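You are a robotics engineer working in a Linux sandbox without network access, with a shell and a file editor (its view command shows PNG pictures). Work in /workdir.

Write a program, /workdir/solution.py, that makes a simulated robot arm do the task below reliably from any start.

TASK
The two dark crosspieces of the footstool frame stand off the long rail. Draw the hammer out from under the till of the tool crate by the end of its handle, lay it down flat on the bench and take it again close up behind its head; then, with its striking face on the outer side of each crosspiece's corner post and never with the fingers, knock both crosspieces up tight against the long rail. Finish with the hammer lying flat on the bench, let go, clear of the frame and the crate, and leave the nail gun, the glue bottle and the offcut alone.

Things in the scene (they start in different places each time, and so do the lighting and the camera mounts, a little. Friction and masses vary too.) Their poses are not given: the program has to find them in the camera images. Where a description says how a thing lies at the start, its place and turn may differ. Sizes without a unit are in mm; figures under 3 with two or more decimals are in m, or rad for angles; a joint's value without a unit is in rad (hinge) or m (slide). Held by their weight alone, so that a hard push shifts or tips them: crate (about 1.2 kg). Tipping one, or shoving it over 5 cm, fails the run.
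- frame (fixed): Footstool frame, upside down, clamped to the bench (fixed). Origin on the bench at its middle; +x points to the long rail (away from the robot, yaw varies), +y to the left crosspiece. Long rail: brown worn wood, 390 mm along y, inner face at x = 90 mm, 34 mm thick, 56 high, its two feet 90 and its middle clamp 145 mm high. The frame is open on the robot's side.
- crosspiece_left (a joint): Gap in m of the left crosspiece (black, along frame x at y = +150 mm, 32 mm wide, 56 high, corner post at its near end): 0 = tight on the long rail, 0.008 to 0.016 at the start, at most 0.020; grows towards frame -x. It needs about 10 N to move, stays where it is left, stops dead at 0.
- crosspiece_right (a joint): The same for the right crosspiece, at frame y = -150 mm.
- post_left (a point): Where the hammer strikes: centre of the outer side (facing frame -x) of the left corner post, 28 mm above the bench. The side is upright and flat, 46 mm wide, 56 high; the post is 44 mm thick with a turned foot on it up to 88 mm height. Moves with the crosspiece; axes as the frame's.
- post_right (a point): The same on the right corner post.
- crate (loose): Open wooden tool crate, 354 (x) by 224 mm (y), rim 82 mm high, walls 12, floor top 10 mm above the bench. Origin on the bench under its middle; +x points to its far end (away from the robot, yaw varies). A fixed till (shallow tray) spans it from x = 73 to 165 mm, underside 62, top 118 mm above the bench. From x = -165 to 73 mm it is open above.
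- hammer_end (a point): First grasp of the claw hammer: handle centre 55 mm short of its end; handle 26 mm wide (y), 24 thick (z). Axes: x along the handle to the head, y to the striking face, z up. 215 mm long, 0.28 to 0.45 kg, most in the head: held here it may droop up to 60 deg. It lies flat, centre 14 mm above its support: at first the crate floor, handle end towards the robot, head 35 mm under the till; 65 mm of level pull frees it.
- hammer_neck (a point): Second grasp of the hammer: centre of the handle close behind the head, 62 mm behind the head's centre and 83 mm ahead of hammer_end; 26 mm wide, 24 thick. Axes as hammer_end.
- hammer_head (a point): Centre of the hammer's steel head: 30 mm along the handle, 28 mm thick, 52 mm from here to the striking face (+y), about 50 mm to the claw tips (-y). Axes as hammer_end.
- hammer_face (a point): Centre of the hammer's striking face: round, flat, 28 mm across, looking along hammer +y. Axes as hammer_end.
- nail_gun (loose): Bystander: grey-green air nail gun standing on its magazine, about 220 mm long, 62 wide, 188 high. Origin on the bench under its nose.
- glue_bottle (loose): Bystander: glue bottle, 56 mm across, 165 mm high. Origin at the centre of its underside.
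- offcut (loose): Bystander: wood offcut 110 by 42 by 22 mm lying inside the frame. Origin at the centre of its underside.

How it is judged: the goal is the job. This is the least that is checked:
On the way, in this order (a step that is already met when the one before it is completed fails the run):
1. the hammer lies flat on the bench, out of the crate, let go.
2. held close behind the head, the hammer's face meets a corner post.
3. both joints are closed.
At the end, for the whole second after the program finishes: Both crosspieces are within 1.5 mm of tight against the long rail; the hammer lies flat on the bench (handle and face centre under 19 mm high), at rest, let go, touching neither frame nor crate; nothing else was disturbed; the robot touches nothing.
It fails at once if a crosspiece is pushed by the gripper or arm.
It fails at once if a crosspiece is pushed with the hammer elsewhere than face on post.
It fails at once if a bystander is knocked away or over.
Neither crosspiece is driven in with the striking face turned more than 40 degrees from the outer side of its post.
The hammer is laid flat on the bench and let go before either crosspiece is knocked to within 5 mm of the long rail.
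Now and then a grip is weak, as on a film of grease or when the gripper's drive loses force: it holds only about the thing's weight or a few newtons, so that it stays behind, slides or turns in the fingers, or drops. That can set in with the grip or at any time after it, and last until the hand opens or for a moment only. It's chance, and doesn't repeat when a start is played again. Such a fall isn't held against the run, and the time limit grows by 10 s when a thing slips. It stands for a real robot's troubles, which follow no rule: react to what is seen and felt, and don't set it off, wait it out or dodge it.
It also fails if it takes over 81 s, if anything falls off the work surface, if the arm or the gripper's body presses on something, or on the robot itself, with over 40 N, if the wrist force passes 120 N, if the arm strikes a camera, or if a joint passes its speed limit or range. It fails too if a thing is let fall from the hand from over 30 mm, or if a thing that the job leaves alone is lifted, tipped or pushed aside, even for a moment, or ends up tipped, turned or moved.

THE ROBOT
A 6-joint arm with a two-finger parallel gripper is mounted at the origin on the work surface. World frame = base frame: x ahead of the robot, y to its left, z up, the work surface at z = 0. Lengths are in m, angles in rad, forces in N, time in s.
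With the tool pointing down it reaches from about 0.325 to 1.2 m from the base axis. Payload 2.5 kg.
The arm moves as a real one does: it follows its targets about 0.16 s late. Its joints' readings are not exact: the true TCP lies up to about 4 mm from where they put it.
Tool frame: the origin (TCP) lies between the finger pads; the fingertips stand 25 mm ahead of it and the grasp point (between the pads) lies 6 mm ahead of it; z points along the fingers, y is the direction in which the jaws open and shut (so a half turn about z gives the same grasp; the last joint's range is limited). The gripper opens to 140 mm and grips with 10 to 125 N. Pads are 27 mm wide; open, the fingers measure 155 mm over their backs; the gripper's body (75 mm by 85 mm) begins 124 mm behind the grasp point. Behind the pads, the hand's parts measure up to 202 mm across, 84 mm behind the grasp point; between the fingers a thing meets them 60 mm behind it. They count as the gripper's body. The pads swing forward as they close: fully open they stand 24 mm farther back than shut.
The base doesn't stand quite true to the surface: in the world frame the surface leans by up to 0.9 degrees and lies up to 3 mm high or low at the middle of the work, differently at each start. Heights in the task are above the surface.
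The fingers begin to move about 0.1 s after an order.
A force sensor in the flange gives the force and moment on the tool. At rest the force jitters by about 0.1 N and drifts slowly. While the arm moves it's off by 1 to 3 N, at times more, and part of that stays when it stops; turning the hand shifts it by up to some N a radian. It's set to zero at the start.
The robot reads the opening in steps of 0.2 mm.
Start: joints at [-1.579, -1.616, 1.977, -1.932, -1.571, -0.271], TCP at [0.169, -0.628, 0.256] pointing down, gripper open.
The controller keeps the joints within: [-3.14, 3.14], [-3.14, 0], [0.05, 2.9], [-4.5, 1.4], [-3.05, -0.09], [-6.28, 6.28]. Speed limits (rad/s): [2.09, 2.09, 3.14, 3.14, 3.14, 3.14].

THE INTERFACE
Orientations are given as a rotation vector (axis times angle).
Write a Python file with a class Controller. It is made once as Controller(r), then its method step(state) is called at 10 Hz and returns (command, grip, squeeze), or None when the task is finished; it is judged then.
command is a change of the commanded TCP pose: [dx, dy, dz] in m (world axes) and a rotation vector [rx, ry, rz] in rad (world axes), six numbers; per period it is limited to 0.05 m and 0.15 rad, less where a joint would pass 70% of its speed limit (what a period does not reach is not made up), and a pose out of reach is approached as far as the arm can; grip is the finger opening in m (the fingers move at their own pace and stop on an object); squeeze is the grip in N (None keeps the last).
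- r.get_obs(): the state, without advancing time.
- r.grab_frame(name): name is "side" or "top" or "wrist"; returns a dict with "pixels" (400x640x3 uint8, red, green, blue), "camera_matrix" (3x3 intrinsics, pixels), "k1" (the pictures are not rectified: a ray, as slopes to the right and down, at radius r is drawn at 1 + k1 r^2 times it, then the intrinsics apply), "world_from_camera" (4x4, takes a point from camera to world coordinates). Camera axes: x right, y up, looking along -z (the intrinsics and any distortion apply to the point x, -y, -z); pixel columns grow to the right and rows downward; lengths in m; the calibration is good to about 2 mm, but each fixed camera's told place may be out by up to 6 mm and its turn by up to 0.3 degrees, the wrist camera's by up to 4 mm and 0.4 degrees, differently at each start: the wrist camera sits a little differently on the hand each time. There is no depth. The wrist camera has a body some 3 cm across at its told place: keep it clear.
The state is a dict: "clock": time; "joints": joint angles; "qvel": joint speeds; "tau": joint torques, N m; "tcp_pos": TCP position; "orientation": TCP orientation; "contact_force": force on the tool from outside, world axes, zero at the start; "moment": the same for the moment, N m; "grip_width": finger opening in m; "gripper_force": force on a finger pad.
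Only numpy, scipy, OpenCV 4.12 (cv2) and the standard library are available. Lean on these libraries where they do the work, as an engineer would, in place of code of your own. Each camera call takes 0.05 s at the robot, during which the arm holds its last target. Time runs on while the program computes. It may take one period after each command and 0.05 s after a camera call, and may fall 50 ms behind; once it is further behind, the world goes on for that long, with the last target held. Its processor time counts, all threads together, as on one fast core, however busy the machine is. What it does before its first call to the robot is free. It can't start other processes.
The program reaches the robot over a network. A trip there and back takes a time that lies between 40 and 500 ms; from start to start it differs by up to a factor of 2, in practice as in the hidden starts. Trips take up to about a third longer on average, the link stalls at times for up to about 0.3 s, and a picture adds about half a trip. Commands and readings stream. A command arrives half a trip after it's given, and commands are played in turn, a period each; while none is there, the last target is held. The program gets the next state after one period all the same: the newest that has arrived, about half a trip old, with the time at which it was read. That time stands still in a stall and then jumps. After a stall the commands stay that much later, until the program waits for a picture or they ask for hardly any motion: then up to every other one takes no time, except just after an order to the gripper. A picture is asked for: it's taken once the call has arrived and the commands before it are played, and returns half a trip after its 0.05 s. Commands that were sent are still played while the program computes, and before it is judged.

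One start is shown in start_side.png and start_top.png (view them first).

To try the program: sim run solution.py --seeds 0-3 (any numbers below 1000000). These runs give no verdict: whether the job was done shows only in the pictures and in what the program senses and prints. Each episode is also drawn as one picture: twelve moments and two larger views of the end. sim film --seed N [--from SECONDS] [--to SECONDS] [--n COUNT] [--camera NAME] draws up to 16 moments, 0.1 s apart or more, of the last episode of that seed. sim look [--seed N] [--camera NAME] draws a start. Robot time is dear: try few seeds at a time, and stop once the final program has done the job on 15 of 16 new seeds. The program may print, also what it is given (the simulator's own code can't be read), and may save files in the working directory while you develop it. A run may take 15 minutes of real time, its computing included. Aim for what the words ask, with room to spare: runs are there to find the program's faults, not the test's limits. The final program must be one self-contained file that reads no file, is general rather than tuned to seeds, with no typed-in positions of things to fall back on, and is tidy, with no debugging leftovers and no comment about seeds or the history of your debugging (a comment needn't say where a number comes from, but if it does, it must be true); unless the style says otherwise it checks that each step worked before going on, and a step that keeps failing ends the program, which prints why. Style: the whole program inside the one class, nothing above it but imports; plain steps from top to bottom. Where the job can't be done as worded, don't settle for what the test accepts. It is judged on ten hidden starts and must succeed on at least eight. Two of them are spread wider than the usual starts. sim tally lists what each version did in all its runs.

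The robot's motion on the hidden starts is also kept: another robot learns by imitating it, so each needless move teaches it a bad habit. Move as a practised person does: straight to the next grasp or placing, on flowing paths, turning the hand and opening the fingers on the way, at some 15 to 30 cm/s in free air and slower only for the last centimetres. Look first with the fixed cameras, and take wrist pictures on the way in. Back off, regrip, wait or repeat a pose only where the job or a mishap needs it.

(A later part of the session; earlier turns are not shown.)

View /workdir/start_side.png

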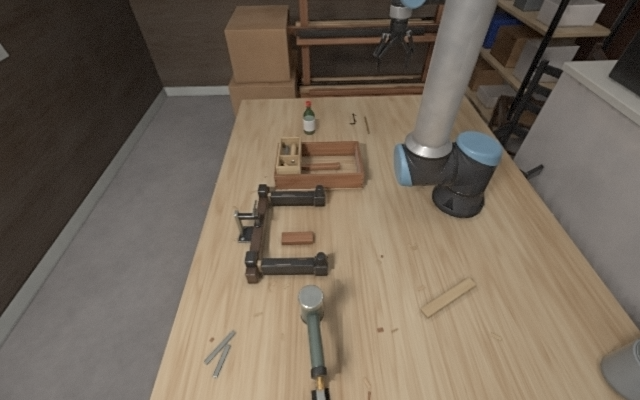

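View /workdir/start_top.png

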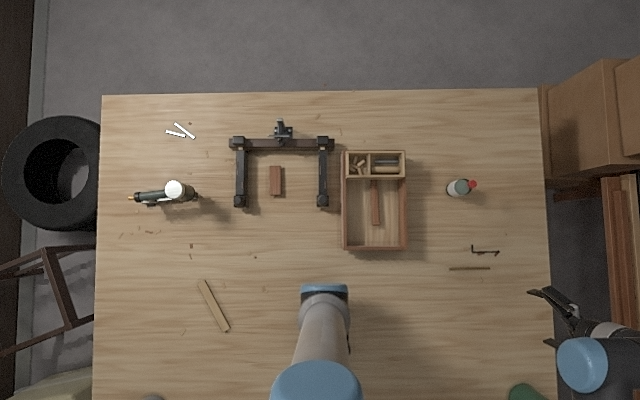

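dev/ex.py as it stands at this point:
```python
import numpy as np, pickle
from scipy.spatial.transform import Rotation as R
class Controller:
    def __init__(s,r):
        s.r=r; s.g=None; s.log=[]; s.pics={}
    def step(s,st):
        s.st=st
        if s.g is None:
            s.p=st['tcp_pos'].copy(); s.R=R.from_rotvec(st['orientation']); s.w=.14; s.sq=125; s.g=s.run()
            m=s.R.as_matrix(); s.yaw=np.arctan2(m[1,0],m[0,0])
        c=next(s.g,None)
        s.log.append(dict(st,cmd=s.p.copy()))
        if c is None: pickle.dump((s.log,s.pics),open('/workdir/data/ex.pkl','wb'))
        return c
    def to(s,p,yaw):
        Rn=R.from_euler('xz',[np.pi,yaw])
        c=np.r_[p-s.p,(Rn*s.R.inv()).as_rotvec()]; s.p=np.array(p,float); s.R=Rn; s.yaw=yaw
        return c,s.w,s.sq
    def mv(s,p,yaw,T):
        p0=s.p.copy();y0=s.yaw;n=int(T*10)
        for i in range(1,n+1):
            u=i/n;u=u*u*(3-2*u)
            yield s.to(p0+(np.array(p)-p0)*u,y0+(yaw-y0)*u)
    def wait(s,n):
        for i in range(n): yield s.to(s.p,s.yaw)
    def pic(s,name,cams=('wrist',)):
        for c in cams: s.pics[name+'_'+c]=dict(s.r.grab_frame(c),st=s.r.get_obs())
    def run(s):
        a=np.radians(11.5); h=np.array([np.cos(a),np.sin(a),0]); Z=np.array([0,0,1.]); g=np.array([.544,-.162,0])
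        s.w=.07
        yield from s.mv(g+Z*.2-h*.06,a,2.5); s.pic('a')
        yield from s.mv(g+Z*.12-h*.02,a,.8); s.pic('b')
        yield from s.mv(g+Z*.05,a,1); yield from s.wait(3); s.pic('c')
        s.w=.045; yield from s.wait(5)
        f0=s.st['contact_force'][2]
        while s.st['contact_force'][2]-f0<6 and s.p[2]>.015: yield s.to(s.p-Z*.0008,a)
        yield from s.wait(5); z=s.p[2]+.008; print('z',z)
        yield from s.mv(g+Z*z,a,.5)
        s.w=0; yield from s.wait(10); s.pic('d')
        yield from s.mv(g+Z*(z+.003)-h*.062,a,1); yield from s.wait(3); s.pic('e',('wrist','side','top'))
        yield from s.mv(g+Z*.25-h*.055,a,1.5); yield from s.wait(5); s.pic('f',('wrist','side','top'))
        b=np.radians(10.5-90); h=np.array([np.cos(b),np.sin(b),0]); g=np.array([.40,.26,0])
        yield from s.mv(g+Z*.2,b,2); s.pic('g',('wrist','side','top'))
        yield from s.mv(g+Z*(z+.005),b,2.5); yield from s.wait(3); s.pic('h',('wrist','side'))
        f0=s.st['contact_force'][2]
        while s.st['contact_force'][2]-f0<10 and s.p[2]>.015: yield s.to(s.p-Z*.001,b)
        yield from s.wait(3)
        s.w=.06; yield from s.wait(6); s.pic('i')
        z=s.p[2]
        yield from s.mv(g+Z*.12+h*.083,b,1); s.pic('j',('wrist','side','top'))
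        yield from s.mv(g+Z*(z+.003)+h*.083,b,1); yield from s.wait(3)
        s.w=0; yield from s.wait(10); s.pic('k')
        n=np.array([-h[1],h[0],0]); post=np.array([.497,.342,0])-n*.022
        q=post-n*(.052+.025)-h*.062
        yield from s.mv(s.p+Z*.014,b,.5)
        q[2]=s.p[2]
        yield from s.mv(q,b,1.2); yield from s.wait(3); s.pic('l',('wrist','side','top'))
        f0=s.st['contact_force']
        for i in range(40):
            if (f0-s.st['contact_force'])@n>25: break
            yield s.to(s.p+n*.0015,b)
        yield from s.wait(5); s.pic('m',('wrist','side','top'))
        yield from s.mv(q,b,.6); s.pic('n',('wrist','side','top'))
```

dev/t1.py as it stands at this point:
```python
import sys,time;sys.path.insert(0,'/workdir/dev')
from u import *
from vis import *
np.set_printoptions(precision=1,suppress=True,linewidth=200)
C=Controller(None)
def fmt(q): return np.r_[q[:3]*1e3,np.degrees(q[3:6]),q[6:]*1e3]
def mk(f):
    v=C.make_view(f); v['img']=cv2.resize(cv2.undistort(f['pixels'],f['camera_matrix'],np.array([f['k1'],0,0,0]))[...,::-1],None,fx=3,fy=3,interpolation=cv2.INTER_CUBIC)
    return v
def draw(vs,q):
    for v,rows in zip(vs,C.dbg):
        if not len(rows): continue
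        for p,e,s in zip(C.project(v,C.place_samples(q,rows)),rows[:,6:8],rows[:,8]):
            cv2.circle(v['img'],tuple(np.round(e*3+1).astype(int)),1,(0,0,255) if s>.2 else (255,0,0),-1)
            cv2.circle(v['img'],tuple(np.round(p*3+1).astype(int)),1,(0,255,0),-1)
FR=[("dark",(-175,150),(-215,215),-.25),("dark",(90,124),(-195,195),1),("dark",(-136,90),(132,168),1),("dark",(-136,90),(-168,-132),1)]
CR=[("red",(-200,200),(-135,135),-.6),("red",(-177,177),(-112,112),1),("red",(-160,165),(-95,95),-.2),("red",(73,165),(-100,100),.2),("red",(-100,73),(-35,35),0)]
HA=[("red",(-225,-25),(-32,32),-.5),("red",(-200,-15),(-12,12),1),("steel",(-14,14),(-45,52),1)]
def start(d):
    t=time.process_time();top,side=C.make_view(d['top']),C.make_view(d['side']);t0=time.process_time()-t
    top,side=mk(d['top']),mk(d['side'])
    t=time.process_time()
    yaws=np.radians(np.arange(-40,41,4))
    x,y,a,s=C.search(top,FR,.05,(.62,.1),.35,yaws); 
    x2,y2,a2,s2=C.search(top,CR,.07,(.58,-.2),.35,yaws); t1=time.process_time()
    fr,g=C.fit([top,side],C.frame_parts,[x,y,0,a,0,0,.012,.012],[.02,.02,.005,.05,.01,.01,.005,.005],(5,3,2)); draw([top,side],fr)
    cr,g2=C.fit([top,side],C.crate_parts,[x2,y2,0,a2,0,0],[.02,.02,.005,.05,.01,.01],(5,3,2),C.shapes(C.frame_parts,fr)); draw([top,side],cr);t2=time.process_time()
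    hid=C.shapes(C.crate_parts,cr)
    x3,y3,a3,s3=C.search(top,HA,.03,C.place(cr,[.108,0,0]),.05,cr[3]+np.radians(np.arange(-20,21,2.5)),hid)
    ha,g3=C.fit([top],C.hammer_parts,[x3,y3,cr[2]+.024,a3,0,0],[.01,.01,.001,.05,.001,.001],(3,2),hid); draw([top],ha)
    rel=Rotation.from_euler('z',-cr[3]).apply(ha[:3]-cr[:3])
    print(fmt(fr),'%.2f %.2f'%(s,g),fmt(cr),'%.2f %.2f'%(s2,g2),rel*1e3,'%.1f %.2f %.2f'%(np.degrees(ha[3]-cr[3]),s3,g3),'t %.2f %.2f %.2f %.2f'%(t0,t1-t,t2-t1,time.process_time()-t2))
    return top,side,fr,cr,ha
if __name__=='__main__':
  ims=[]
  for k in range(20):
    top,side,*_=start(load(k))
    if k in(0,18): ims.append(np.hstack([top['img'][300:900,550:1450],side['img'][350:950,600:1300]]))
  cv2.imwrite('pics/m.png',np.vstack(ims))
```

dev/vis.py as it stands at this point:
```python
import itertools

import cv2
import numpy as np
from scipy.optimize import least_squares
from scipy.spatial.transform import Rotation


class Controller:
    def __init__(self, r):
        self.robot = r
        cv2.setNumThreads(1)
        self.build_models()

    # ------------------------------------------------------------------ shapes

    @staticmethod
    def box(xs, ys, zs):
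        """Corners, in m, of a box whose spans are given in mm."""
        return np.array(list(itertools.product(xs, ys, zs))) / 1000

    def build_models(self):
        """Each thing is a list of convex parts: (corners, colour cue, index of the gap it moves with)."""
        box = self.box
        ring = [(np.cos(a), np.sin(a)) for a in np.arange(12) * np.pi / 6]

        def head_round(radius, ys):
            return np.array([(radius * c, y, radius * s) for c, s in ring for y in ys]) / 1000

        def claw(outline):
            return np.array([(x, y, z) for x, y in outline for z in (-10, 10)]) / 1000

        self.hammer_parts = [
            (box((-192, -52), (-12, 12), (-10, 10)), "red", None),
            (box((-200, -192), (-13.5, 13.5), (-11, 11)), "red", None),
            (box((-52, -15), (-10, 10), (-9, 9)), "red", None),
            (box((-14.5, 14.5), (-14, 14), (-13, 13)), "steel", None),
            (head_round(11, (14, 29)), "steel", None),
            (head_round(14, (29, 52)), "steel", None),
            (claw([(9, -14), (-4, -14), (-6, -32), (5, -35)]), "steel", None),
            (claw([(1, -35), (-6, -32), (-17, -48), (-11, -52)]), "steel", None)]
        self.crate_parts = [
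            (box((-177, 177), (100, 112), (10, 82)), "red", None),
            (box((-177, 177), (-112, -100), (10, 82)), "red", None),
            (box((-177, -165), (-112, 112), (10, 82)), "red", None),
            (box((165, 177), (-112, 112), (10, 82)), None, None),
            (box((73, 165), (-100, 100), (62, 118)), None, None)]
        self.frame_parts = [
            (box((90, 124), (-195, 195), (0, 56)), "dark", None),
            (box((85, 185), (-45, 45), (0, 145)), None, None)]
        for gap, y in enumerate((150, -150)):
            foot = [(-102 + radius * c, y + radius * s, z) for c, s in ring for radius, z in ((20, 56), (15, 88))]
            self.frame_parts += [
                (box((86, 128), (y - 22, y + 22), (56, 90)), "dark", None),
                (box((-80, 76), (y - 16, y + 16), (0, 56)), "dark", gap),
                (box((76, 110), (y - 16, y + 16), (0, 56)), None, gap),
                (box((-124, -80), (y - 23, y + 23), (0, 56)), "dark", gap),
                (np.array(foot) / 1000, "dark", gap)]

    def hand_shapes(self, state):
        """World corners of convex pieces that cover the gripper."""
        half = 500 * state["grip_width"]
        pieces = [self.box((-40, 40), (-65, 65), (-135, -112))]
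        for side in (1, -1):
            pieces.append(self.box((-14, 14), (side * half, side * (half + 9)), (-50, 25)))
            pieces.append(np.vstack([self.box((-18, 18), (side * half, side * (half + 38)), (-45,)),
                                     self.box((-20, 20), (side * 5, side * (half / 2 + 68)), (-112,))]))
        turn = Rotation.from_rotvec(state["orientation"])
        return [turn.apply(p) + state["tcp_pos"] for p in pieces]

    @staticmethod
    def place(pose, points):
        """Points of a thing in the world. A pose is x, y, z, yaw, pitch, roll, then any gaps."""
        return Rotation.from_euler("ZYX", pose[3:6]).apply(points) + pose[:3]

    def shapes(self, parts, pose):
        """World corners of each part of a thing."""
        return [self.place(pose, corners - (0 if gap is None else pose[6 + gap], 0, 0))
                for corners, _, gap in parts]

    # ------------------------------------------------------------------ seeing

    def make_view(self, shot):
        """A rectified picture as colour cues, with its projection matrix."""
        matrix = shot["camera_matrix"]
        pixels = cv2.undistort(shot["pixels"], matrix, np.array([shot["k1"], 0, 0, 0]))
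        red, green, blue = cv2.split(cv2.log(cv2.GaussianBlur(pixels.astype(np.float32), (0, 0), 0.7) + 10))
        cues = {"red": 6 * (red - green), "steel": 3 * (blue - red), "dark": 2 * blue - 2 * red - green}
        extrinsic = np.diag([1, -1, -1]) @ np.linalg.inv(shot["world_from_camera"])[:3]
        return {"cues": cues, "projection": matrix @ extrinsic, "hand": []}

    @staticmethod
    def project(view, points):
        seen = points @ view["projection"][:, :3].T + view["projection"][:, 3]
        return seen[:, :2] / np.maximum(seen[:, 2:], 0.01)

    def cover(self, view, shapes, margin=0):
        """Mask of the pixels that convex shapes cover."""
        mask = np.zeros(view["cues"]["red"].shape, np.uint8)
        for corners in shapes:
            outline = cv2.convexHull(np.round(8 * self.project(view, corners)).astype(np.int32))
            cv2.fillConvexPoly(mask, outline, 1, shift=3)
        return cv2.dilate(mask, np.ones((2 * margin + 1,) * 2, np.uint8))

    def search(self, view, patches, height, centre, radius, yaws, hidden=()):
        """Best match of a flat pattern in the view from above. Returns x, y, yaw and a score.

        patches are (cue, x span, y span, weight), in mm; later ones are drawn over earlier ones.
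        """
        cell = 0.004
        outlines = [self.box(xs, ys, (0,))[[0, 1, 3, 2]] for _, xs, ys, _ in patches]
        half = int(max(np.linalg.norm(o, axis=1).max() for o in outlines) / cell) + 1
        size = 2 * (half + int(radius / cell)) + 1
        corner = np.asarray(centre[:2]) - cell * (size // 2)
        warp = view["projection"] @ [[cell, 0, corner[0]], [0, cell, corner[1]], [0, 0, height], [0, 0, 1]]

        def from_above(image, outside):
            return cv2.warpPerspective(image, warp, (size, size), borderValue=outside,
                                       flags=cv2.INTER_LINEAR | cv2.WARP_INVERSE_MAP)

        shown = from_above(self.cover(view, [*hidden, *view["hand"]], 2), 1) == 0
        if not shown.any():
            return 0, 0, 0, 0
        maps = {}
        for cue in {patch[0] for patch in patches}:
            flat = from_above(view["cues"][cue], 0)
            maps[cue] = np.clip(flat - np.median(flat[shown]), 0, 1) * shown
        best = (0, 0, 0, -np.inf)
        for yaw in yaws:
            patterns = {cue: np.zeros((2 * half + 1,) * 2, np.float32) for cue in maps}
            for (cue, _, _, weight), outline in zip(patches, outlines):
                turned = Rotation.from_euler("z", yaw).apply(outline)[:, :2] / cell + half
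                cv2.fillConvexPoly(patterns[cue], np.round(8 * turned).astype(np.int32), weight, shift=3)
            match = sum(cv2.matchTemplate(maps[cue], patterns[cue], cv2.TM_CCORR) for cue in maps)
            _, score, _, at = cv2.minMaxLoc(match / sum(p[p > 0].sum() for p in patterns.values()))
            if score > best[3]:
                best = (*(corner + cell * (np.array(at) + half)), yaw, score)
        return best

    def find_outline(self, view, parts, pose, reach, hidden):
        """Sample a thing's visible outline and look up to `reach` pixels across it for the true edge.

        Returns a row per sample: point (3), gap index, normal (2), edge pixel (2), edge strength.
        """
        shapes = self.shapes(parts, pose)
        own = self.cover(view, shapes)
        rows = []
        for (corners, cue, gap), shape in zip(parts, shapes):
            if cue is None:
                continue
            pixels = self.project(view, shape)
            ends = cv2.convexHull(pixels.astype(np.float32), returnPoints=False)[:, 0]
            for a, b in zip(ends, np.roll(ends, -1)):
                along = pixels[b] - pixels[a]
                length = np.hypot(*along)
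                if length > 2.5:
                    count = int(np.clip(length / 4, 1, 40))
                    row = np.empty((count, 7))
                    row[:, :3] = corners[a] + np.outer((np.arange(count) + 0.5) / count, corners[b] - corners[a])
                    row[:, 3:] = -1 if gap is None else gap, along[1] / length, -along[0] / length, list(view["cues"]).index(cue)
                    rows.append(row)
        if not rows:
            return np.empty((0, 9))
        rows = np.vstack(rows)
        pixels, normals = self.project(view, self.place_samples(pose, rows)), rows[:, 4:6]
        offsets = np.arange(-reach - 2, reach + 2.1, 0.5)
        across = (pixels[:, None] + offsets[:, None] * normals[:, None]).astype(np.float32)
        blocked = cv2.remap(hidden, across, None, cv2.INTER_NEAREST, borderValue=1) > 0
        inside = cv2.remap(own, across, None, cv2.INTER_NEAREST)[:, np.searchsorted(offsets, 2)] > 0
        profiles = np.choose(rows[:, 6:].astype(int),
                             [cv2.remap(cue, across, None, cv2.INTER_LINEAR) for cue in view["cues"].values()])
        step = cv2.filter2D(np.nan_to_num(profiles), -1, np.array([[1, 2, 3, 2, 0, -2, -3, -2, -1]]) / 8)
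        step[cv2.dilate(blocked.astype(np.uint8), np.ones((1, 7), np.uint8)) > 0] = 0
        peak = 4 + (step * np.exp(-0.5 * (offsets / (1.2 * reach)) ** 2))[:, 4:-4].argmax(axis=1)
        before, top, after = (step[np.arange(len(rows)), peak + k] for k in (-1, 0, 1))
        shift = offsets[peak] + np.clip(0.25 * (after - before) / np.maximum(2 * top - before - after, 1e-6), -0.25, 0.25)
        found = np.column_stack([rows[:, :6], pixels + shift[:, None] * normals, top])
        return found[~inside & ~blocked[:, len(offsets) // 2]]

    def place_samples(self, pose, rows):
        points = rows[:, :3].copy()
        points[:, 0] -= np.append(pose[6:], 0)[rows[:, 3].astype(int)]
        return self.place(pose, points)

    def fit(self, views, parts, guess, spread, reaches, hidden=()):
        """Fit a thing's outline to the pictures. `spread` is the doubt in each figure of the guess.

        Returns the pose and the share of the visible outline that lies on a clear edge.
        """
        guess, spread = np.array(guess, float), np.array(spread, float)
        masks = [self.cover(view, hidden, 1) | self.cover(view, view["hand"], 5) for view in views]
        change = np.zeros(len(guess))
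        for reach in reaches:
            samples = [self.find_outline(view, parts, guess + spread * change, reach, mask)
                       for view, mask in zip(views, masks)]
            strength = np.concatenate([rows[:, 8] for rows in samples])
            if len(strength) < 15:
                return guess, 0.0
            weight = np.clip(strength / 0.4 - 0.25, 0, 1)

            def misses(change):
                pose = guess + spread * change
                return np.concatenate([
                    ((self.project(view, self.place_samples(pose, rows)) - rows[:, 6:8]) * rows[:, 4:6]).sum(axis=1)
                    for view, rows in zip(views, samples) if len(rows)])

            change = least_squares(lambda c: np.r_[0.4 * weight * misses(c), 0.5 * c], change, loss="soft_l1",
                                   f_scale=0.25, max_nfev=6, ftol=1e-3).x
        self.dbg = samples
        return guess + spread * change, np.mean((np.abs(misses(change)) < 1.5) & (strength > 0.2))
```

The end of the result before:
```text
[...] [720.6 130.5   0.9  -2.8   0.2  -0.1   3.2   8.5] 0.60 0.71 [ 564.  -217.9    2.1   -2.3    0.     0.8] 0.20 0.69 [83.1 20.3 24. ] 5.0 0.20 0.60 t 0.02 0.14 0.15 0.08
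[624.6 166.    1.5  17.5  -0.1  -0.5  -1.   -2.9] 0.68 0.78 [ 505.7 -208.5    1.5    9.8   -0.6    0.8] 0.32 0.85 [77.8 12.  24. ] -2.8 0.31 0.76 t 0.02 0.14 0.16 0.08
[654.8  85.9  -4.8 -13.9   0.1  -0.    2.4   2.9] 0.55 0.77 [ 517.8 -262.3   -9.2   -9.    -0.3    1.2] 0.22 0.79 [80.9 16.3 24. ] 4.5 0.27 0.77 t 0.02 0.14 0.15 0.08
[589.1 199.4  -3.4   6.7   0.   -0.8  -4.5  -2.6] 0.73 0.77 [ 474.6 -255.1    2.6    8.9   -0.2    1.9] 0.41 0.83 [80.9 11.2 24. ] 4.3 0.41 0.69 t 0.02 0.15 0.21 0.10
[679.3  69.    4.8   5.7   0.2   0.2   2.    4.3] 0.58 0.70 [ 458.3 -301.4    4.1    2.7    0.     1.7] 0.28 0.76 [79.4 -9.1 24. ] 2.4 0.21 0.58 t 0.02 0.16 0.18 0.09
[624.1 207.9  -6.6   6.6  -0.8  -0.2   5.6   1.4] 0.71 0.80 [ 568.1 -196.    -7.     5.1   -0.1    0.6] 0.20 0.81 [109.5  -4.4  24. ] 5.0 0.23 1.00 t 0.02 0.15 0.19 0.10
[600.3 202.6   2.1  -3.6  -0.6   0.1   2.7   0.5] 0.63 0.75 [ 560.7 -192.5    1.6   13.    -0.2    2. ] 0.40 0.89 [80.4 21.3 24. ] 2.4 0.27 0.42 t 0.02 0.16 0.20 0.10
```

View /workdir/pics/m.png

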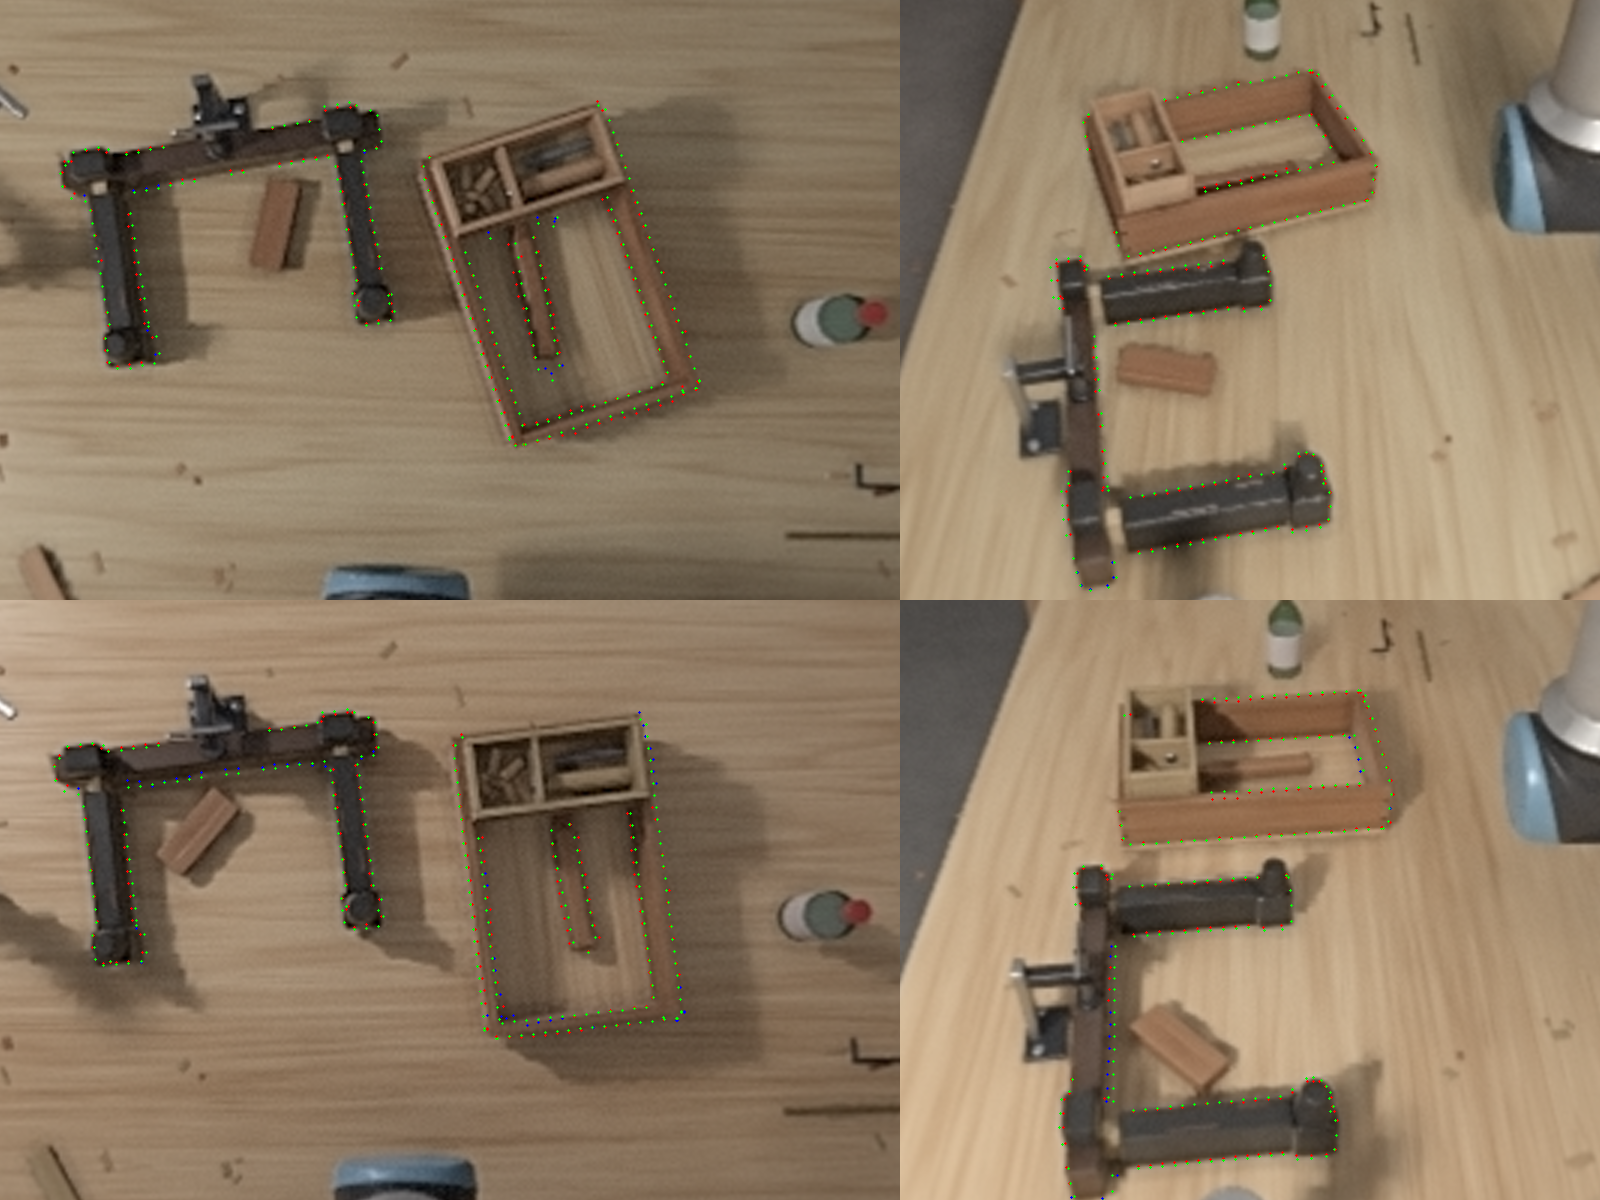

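```bash
cd /workdir; sed -i 's/maps\[cue\] = np.clip(flat - np.median(flat\[shown\]), 0, 1) \* shown/maps[cue] = (np.clip(flat - np.median(flat[shown]), 0, 1) - 0.2) * shown/' dev/vis.py
python3 dev/t1.py | cut -c95-; cat > dev/t2.py <<'E'
from t1 import *
top,side,fr,cr,ha=start(load(0))
log,p=pickle.load(open('data/ex.pkl','rb'))
def wv(k):
    f=p[k+'_wrist'];v=mk(f);T=f['world_from_camera']
    st=dict(f['st']); v['hand']=C.hand_shapes(st)
    m=cv2.resize(C.cover(v,v['hand'],5),None,fx=3,fy=3); cv2.drawContours(v['img'],cv2.findContours(m,cv2.RETR_LIST,1)[0],-1,(255,255,0))
    return v
ims={}
for k in 'abce':
    v=wv(k);t=time.process_time()
    c,g=C.fit([v],C.crate_parts,cr,[.01,.01,.01,.03,.01,.01],(14,5,2),C.shapes(C.frame_parts,fr));t=time.process_time()-t;draw([v],c)
    h0=ha.copy();h0[:3]+=c[:3]-cr[:3]
    h,g2=C.fit([v],C.hammer_parts,h0,[.01,.01,.001,.05,.001,.001],(10,4,2),C.shapes(C.crate_parts,c));draw([v],h)
    print(k,fmt(c),g,fmt(h),g2,t);ims[k]=v['img']
for k in 'gjln':
    v=wv(k)
    f,g=C.fit([v],C.frame_parts,fr,[.01,.01,.01,.03,.005,.005,.01,.01],(14,5,2));draw([v],f)
    print(k,fmt(f),g);ims[k]=v['img']
    if k!='g':
        st=p[k+'_wrist']['st'];b=np.radians(-79.5)
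        h0=np.r_[st['tcp_pos']+.062*np.array([np.cos(b),np.sin(b),0])-[0,0,.013],b,0,0]
        if k=='j':h0[2]=.022
        h,g=C.fit([v],C.hammer_parts,h0,[.01,.01,.01,.05,.1,.02],(12,4,2));draw([v],h);print('  ',fmt(h0),fmt(h),g)
cv2.imwrite('pics/m.png',cv2.resize(np.vstack([np.hstack([ims[a],ims[b]]) for a,b in ('ab','gj','le')]),None,fx=.52,fy=.52,interpolation=cv2.INTER_AREA))
E
python3 dev/t2.py
```

View /workdir/pics/m.png

```text
     1.5] 0.39 0.96 [104.8  15.   24. ] -6.8 0.30 0.71 t 0.06 0.17 0.19 0.11
2    0.4] 0.49 0.90 [104.9  -6.2  24. ] 2.6 0.42 1.00 t 0.04 0.17 0.19 0.10
1    1.8] 0.42 0.96 [100.6   5.8  24. ] -4.6 0.26 0.62 t 0.02 0.17 0.19 0.10
     0.3] 0.26 0.74 [107.4  -9.7  24. ] 0.4 0.20 0.52 t 0.02 0.16 0.19 0.11
4    1.1] 0.39 0.94 [83.6 -2.6 24. ] -3.6 0.28 0.64 t 0.02 0.17 0.19 0.10
2    1.7] 0.27 0.74 [97.8 20.  24. ] -2.7 0.21 0.68 t 0.02 0.16 0.19 0.09
1    0.4] 0.27 0.70 [ 98.  -17.1  24. ] 3.1 0.22 0.55 t 0.02 0.16 0.21 0.11
     1.3] 0.31 0.82 [101.4   0.8  24. ] -2.6 0.17 0.57 t 0.02 0.17 0.21 0.11
     1.2] 0.35 0.87 [94.5  6.1 24. ] -2.0 0.25 0.52 t 0.02 0.18 0.21 0.11
4    0.2] 0.44 0.89 [107.5   6.   24. ] -2.8 0.26 0.62 t 0.02 0.17 0.21 0.11
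     1.3] 0.38 0.84 [101.7  18.3  24. ] -0.6 0.29 0.86 t 0.02 0.15 0.19 0.10
     1. ] 0.44 0.78 [104.   11.6  24. ] 2.2 0.30 0.81 t 0.02 0.16 0.18 0.09
6    0.7] 0.47 0.89 [106.4  12.7  24. ] 0.5 0.36 1.00 t 0.02 0.11 0.12 0.07
     0.8] 0.23 0.67 [113.3  23.   24. ] 5.0 0.19 0.85 t 0.02 0.11 0.13 0.07
6    0.8] 0.34 0.85 [105.3  11.2  24. ] -2.6 0.29 0.95 t 0.02 0.15 0.19 0.10
3    1.2] 0.25 0.79 [108.3  15.5  24. ] 3.2 0.25 1.00 t 0.02 0.15 0.20 0.10
2    1.9] 0.43 0.83 [100.8  11.9  24. ] 3.2 0.39 0.90 t 0.02 0.14 0.18 0.09
     1.7] 0.31 0.76 [101.5  -8.6  24. ] 2.2 0.19 0.81 t 0.02 0.15 0.17 0.09
1    0.6] 0.23 0.81 [109.5  -4.4  24. ] 5.0 0.22 1.00 t 0.02 0.16 0.17 0.10
2    2. ] 0.42 0.89 [105.   21.4  24. ] 2.1 0.26 0.57 t 0.02 0.15 0.18 0.10
[630.8 202.5  -3.3  11.   -0.7   0.2   4.5   5.1] 0.67 0.89 [ 588.6 -184.9   -7.5   18.5   -0.     1.5] 0.39 0.96 [104.8  15.   24. ] -6.8 0.30 0.71 t 0.04 0.12 0.13 0.07
a [ 587.6 -180.    -4.8   18.5    0.2   10.1] 0.6228070175438597 [ 682.2 -139.9   19.4   11.6    0.    -0. ] 0.6477272727272727 0.056946049
b [ 589.1 -186.5   -9.3   18.4    0.2    1.6] 0.7236842105263158 [ 683.6 -139.    15.2   11.7    0.    -0. ] 0.5421686746987951 0.0521755159999997
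c [ 589.1 -186.4   -4.5   18.3    0.     2.1] 0.796875 [ 683.8 -138.2   30.1   11.8    0.    -0. ] 0.6486486486486487 0.05789739100000002
e [ 588.2 -187.5   -4.4   18.4   -0.     2. ] 0.7159090909090909 [ 682.1 -134.5   19.7   11.3    0.    -0. ] 0.32941176470588235 0.05377914699999975
g [631.5 202.1  12.8  10.   -0.7   0.2   7.7  15.6] 0.8243243243243243
j [633.4 198.   -3.8  10.3  -0.7   0.2   4.5   3.3] 0.8095238095238095
   [426.2 120.1  22.  -79.5   0.    0. ] [427.6 123.2  19.5 -79.6   6.7  -0.4] 0.8484848484848485
l [630.3 201.9  -1.1   9.8  -0.7   0.2   5.    5.1] 0.75
   [399.3 323.8  37.5 -79.5   0.    0. ] [398.2 327.   32.6 -80.2   0.6  -0. ] 0.8252427184466019
n [638.2 203.2  -1.8   9.7  -0.7   0.3  -3.5   5.1] 0.7070707070707071
   [402.9 324.5  37.5 -79.5   0.    0. ] [406.1 329.8  32.5 -80.3   0.9  -0.1] 0.8285714285714286
```

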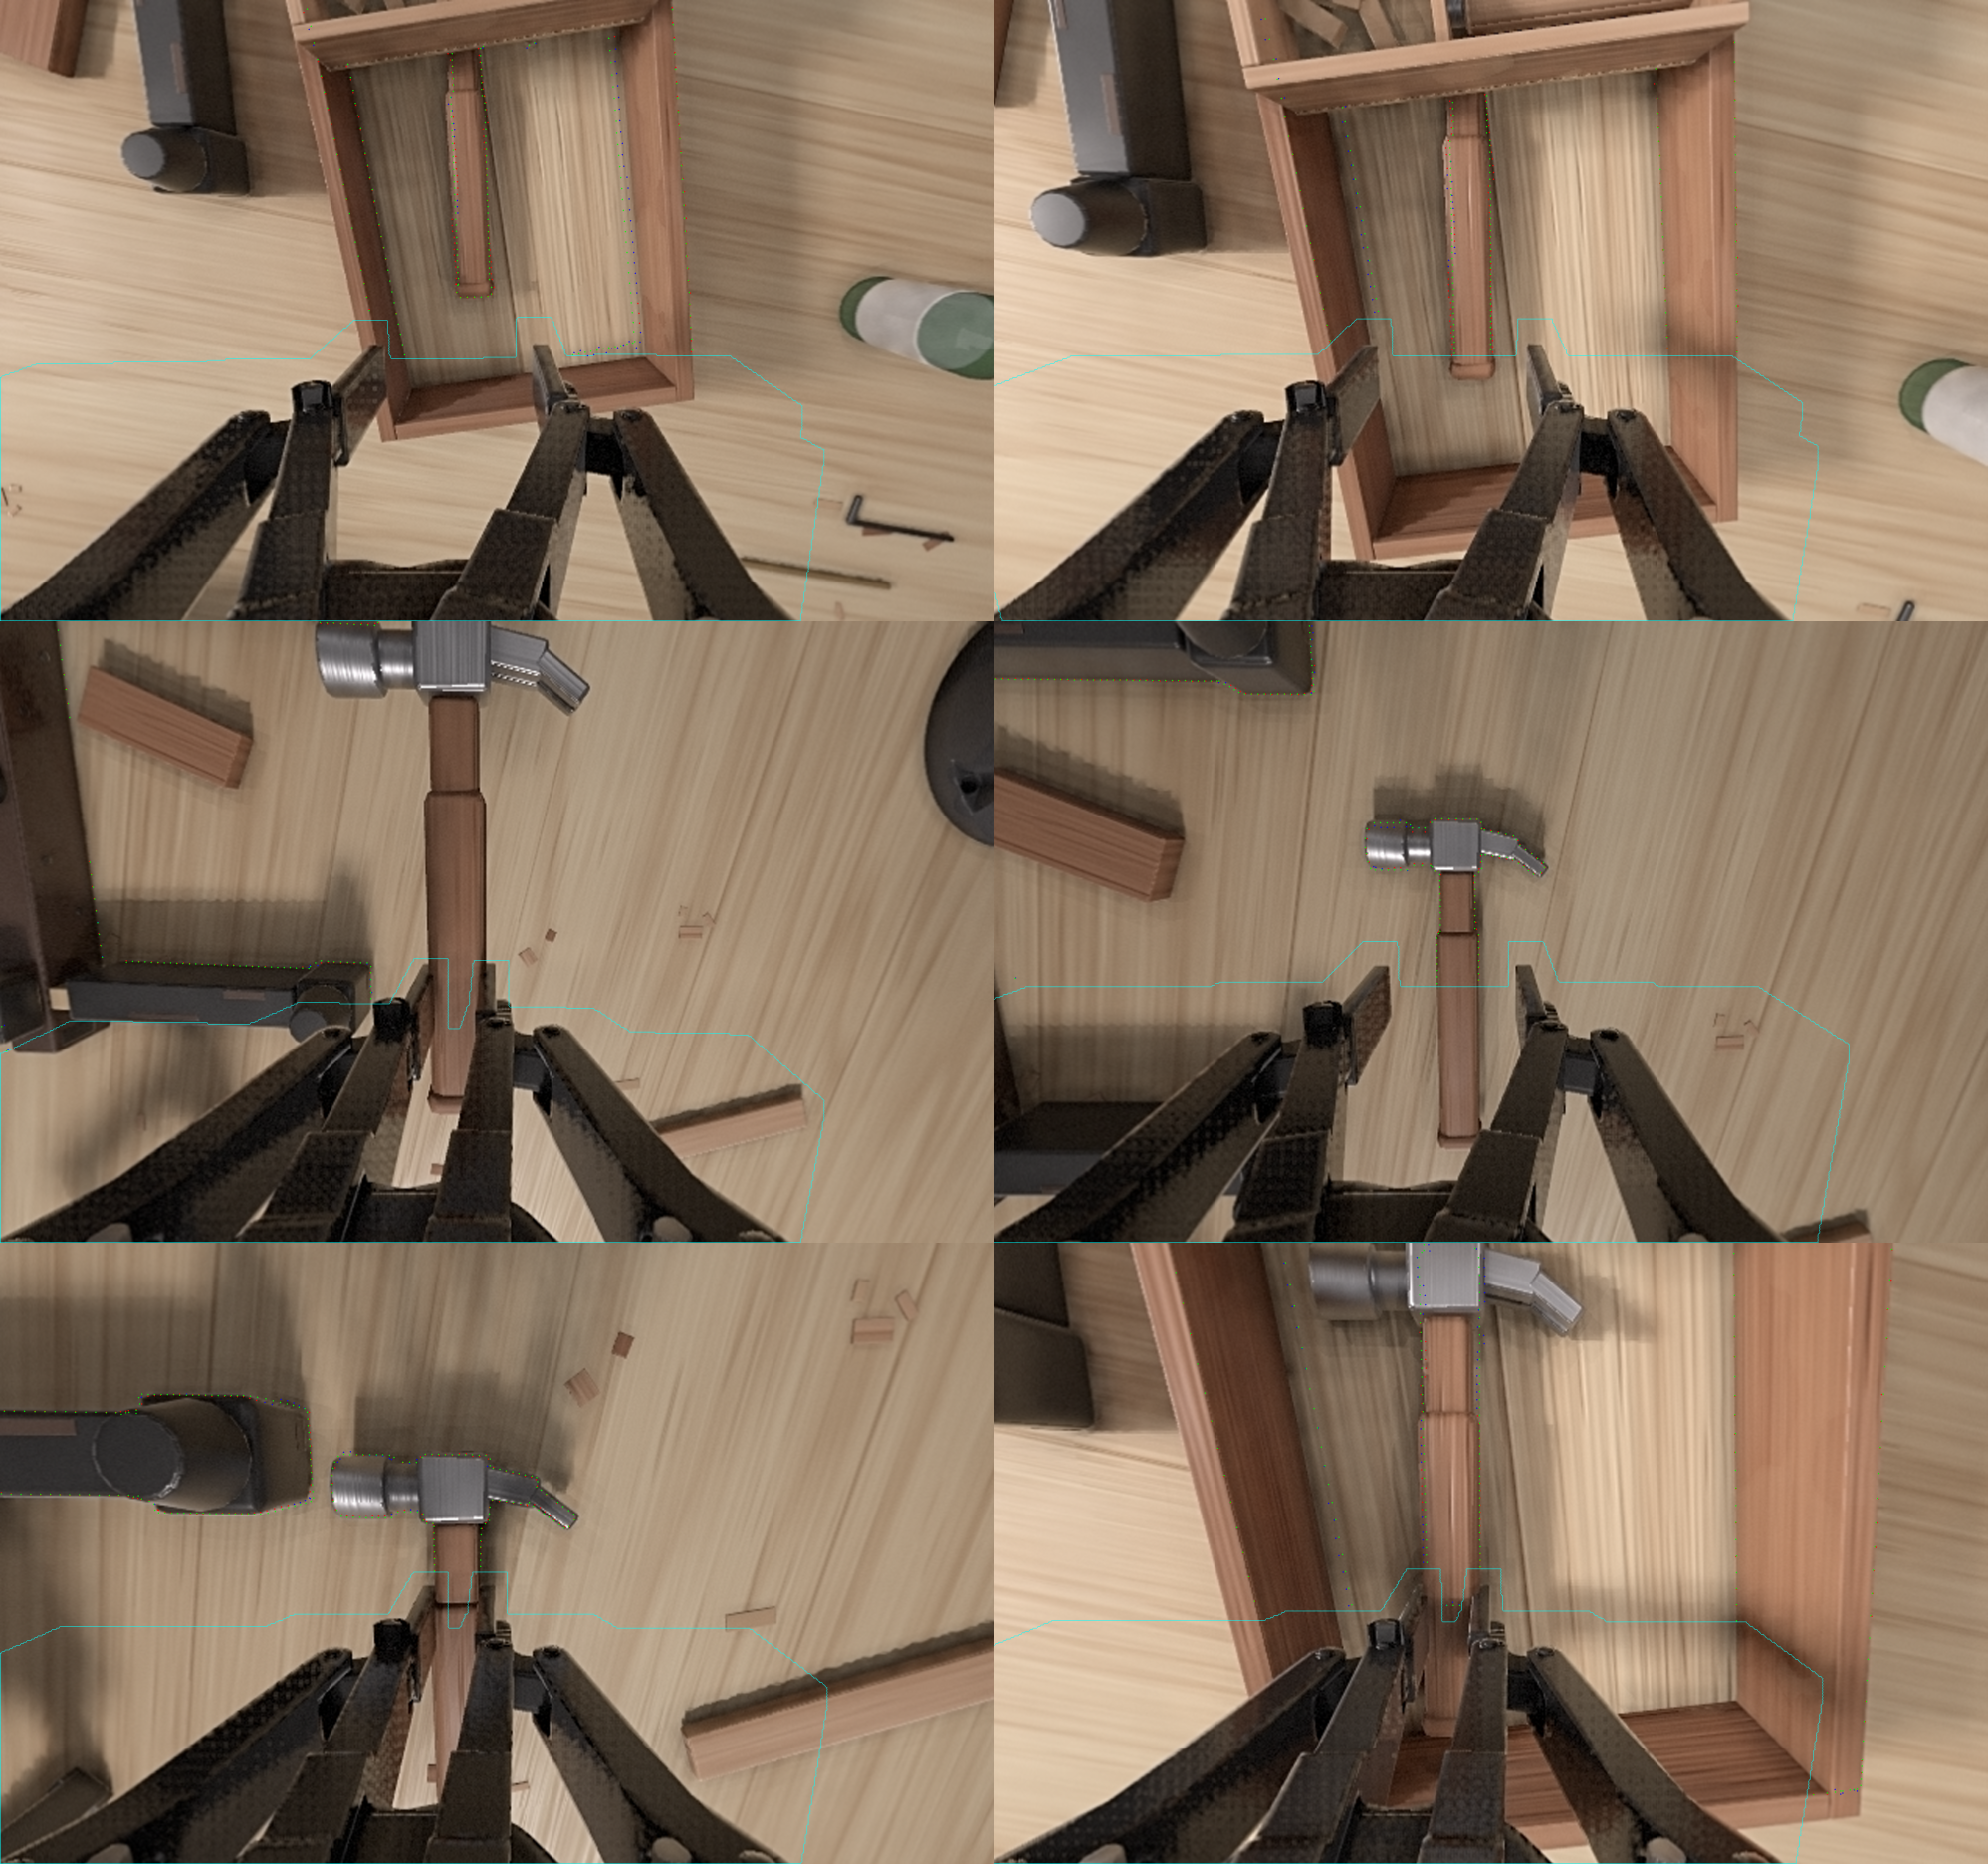

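```bash
cd /workdir; cat > dev/t3.py <<'E'
from t1 import *
log,p=pickle.load(open('data/ex.pkl','rb'))
q=np.array([.589,-.1864,.0032,np.radians(18.4),0,0])
ims=[]
for k in 'bd':
    f=p[k+'_wrist'];v=mk(f)
    for s in C.shapes(C.crate_parts,q):
        px=C.project(v,s)*3+1
        for a in range(8):
            for b in (1,2,4):
                if not a&b: cv2.line(v['img'],tuple(px[a].round().astype(int)),tuple(px[a|b].round().astype(int)),(0,255,0),1)
    ims.append(v['img'][:, 200:1900])
cv2.imwrite('pics/m.png',ims[0]);cv2.imwrite('pics/m2.png',ims[1])
# back-project hand points
f=p['c_wrist'];st=f['st'];Rt=Rotation.from_rotvec(st['orientation']);T=f['world_from_camera'];K=f['camera_matrix']
def bp(u,v,x):
    d=Rt.inv().apply(T[:3,:3]@[(u-K[0,2])/K[0,0],-(v-K[1,2])/K[1,1],-1]);o=Rt.inv().apply(T[:3,3]-st['tcp_pos'])
    return (o+d*(x-o[0])/d[0])*1e3
s=640/994
for n,(u,v,x) in dict(tipL=(380,345,.0135),tipR=(535,345,.0135),knL=(295,383,.0185),knLi=(330,385,.0185),outL=(235,412,.0135),outLb=(0,612,.0135),inLb=(243,620,.0195),inLb2=(325,620,.0195),knR=(560,403,.0185),outR=(648,412,.0135),outRb=(800,620,.0135),inRb=(455,590,.0195),body=(380,560,.0375)).items(): print(n,bp(u*s,v*s,x))
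E
python3 dev/t3.py
```

View /workdir/pics/m.png

View /workdir/pics/m2.png

```text
tipL [ 13.5 -34.    6.6]
tipR [13.5 35.2  6.7]
knL [ 18.5 -46.6 -54.1]
knLi [ 18.5 -34.8 -55.9]
outL [ 13.5 -60.5 -65.2]
outLb [  13.5  -57.4 -138.1]
inLb [  19.5  -16.1 -145.5]
inLb2 [  19.5   -5.1 -145.5]
knR [ 18.5  36.2 -70.1]
outR [ 13.5  63.4 -65.1]
outRb [  13.5   63.  -139.5]
inRb [  19.5   11.8 -140.3]
body [  37.5    5.7 -155.9]
```

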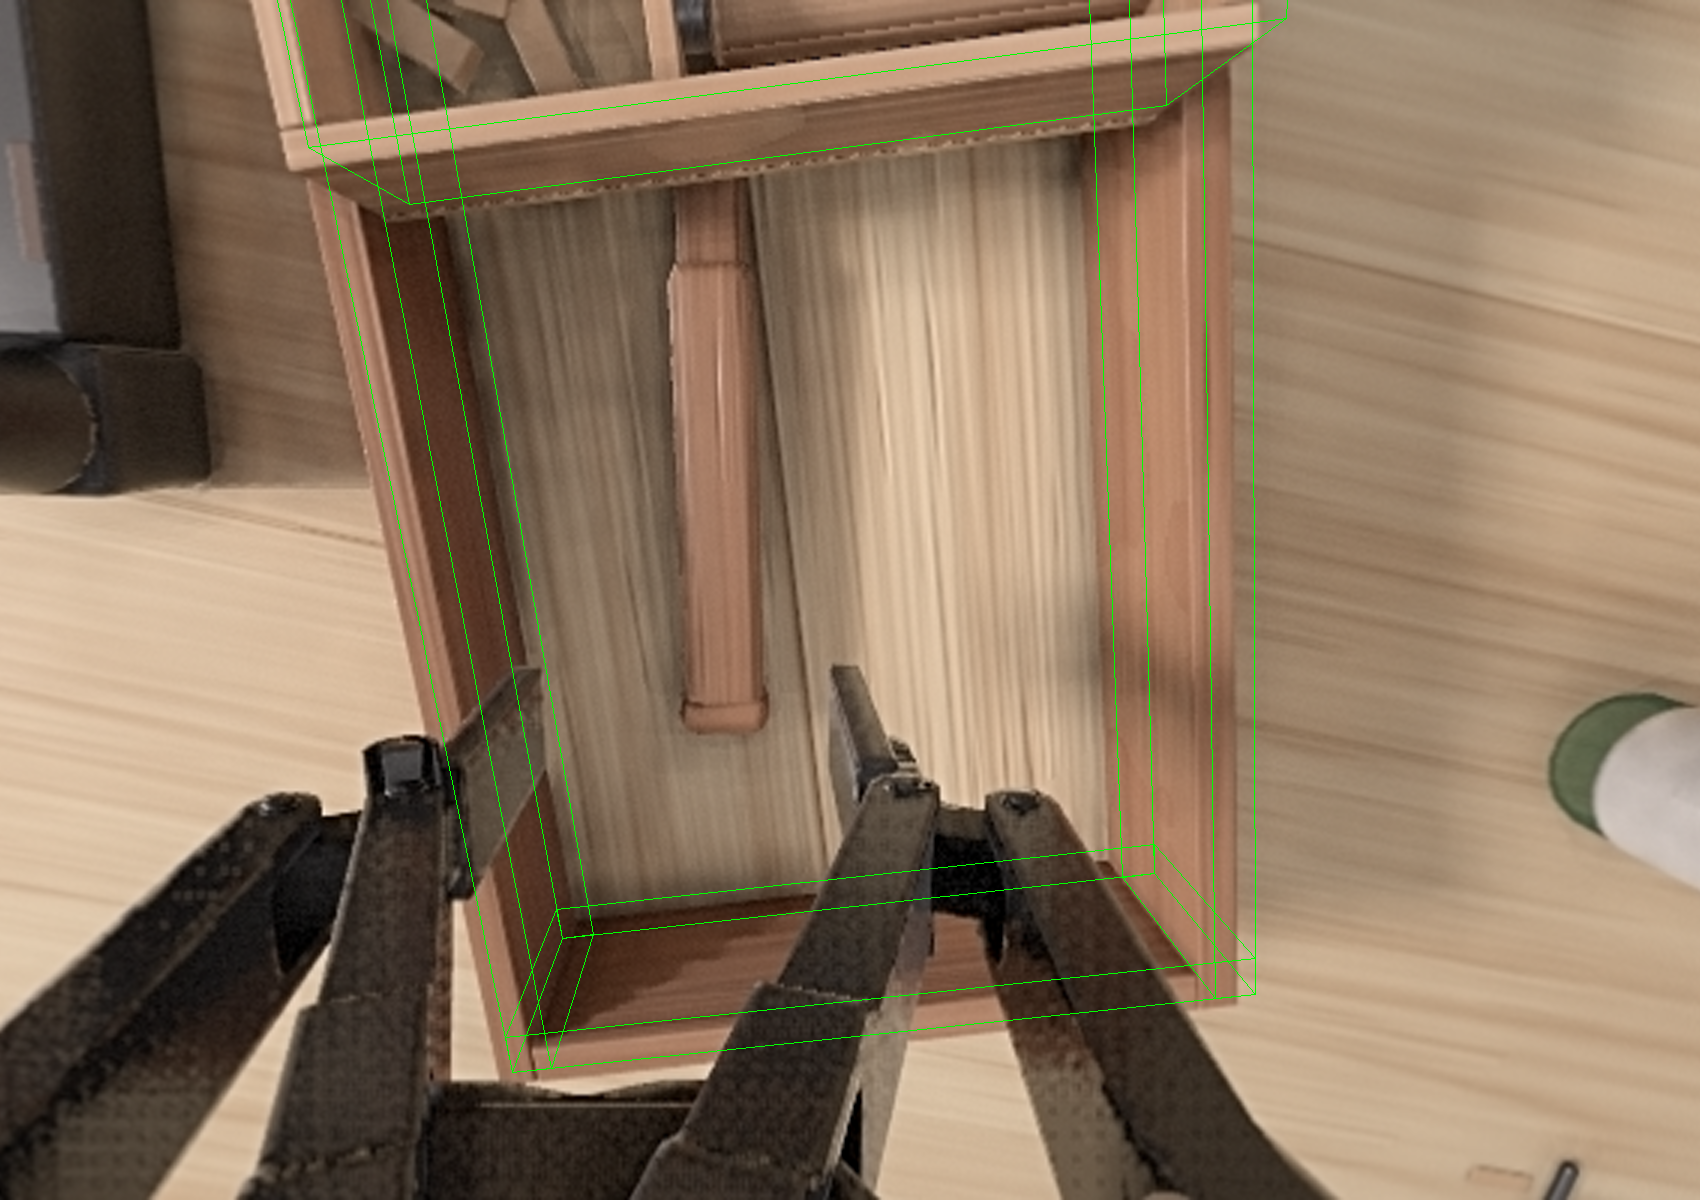

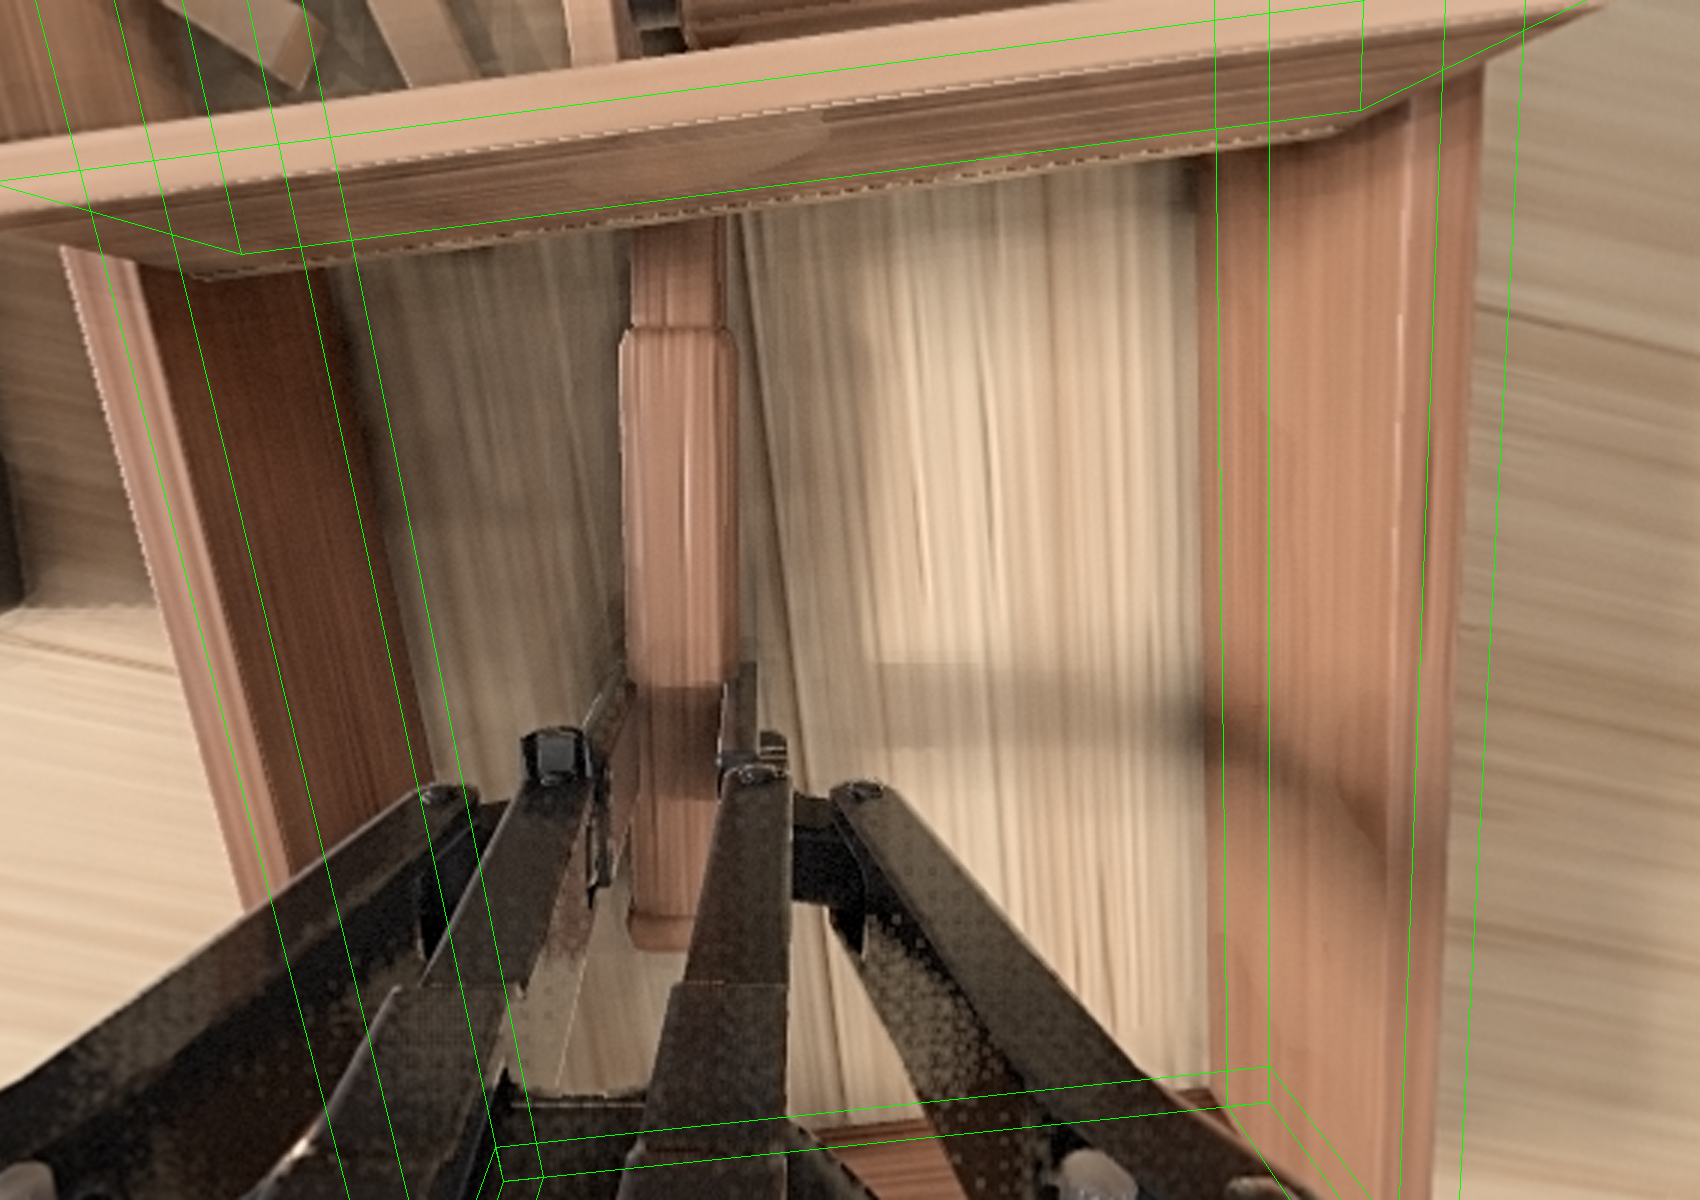

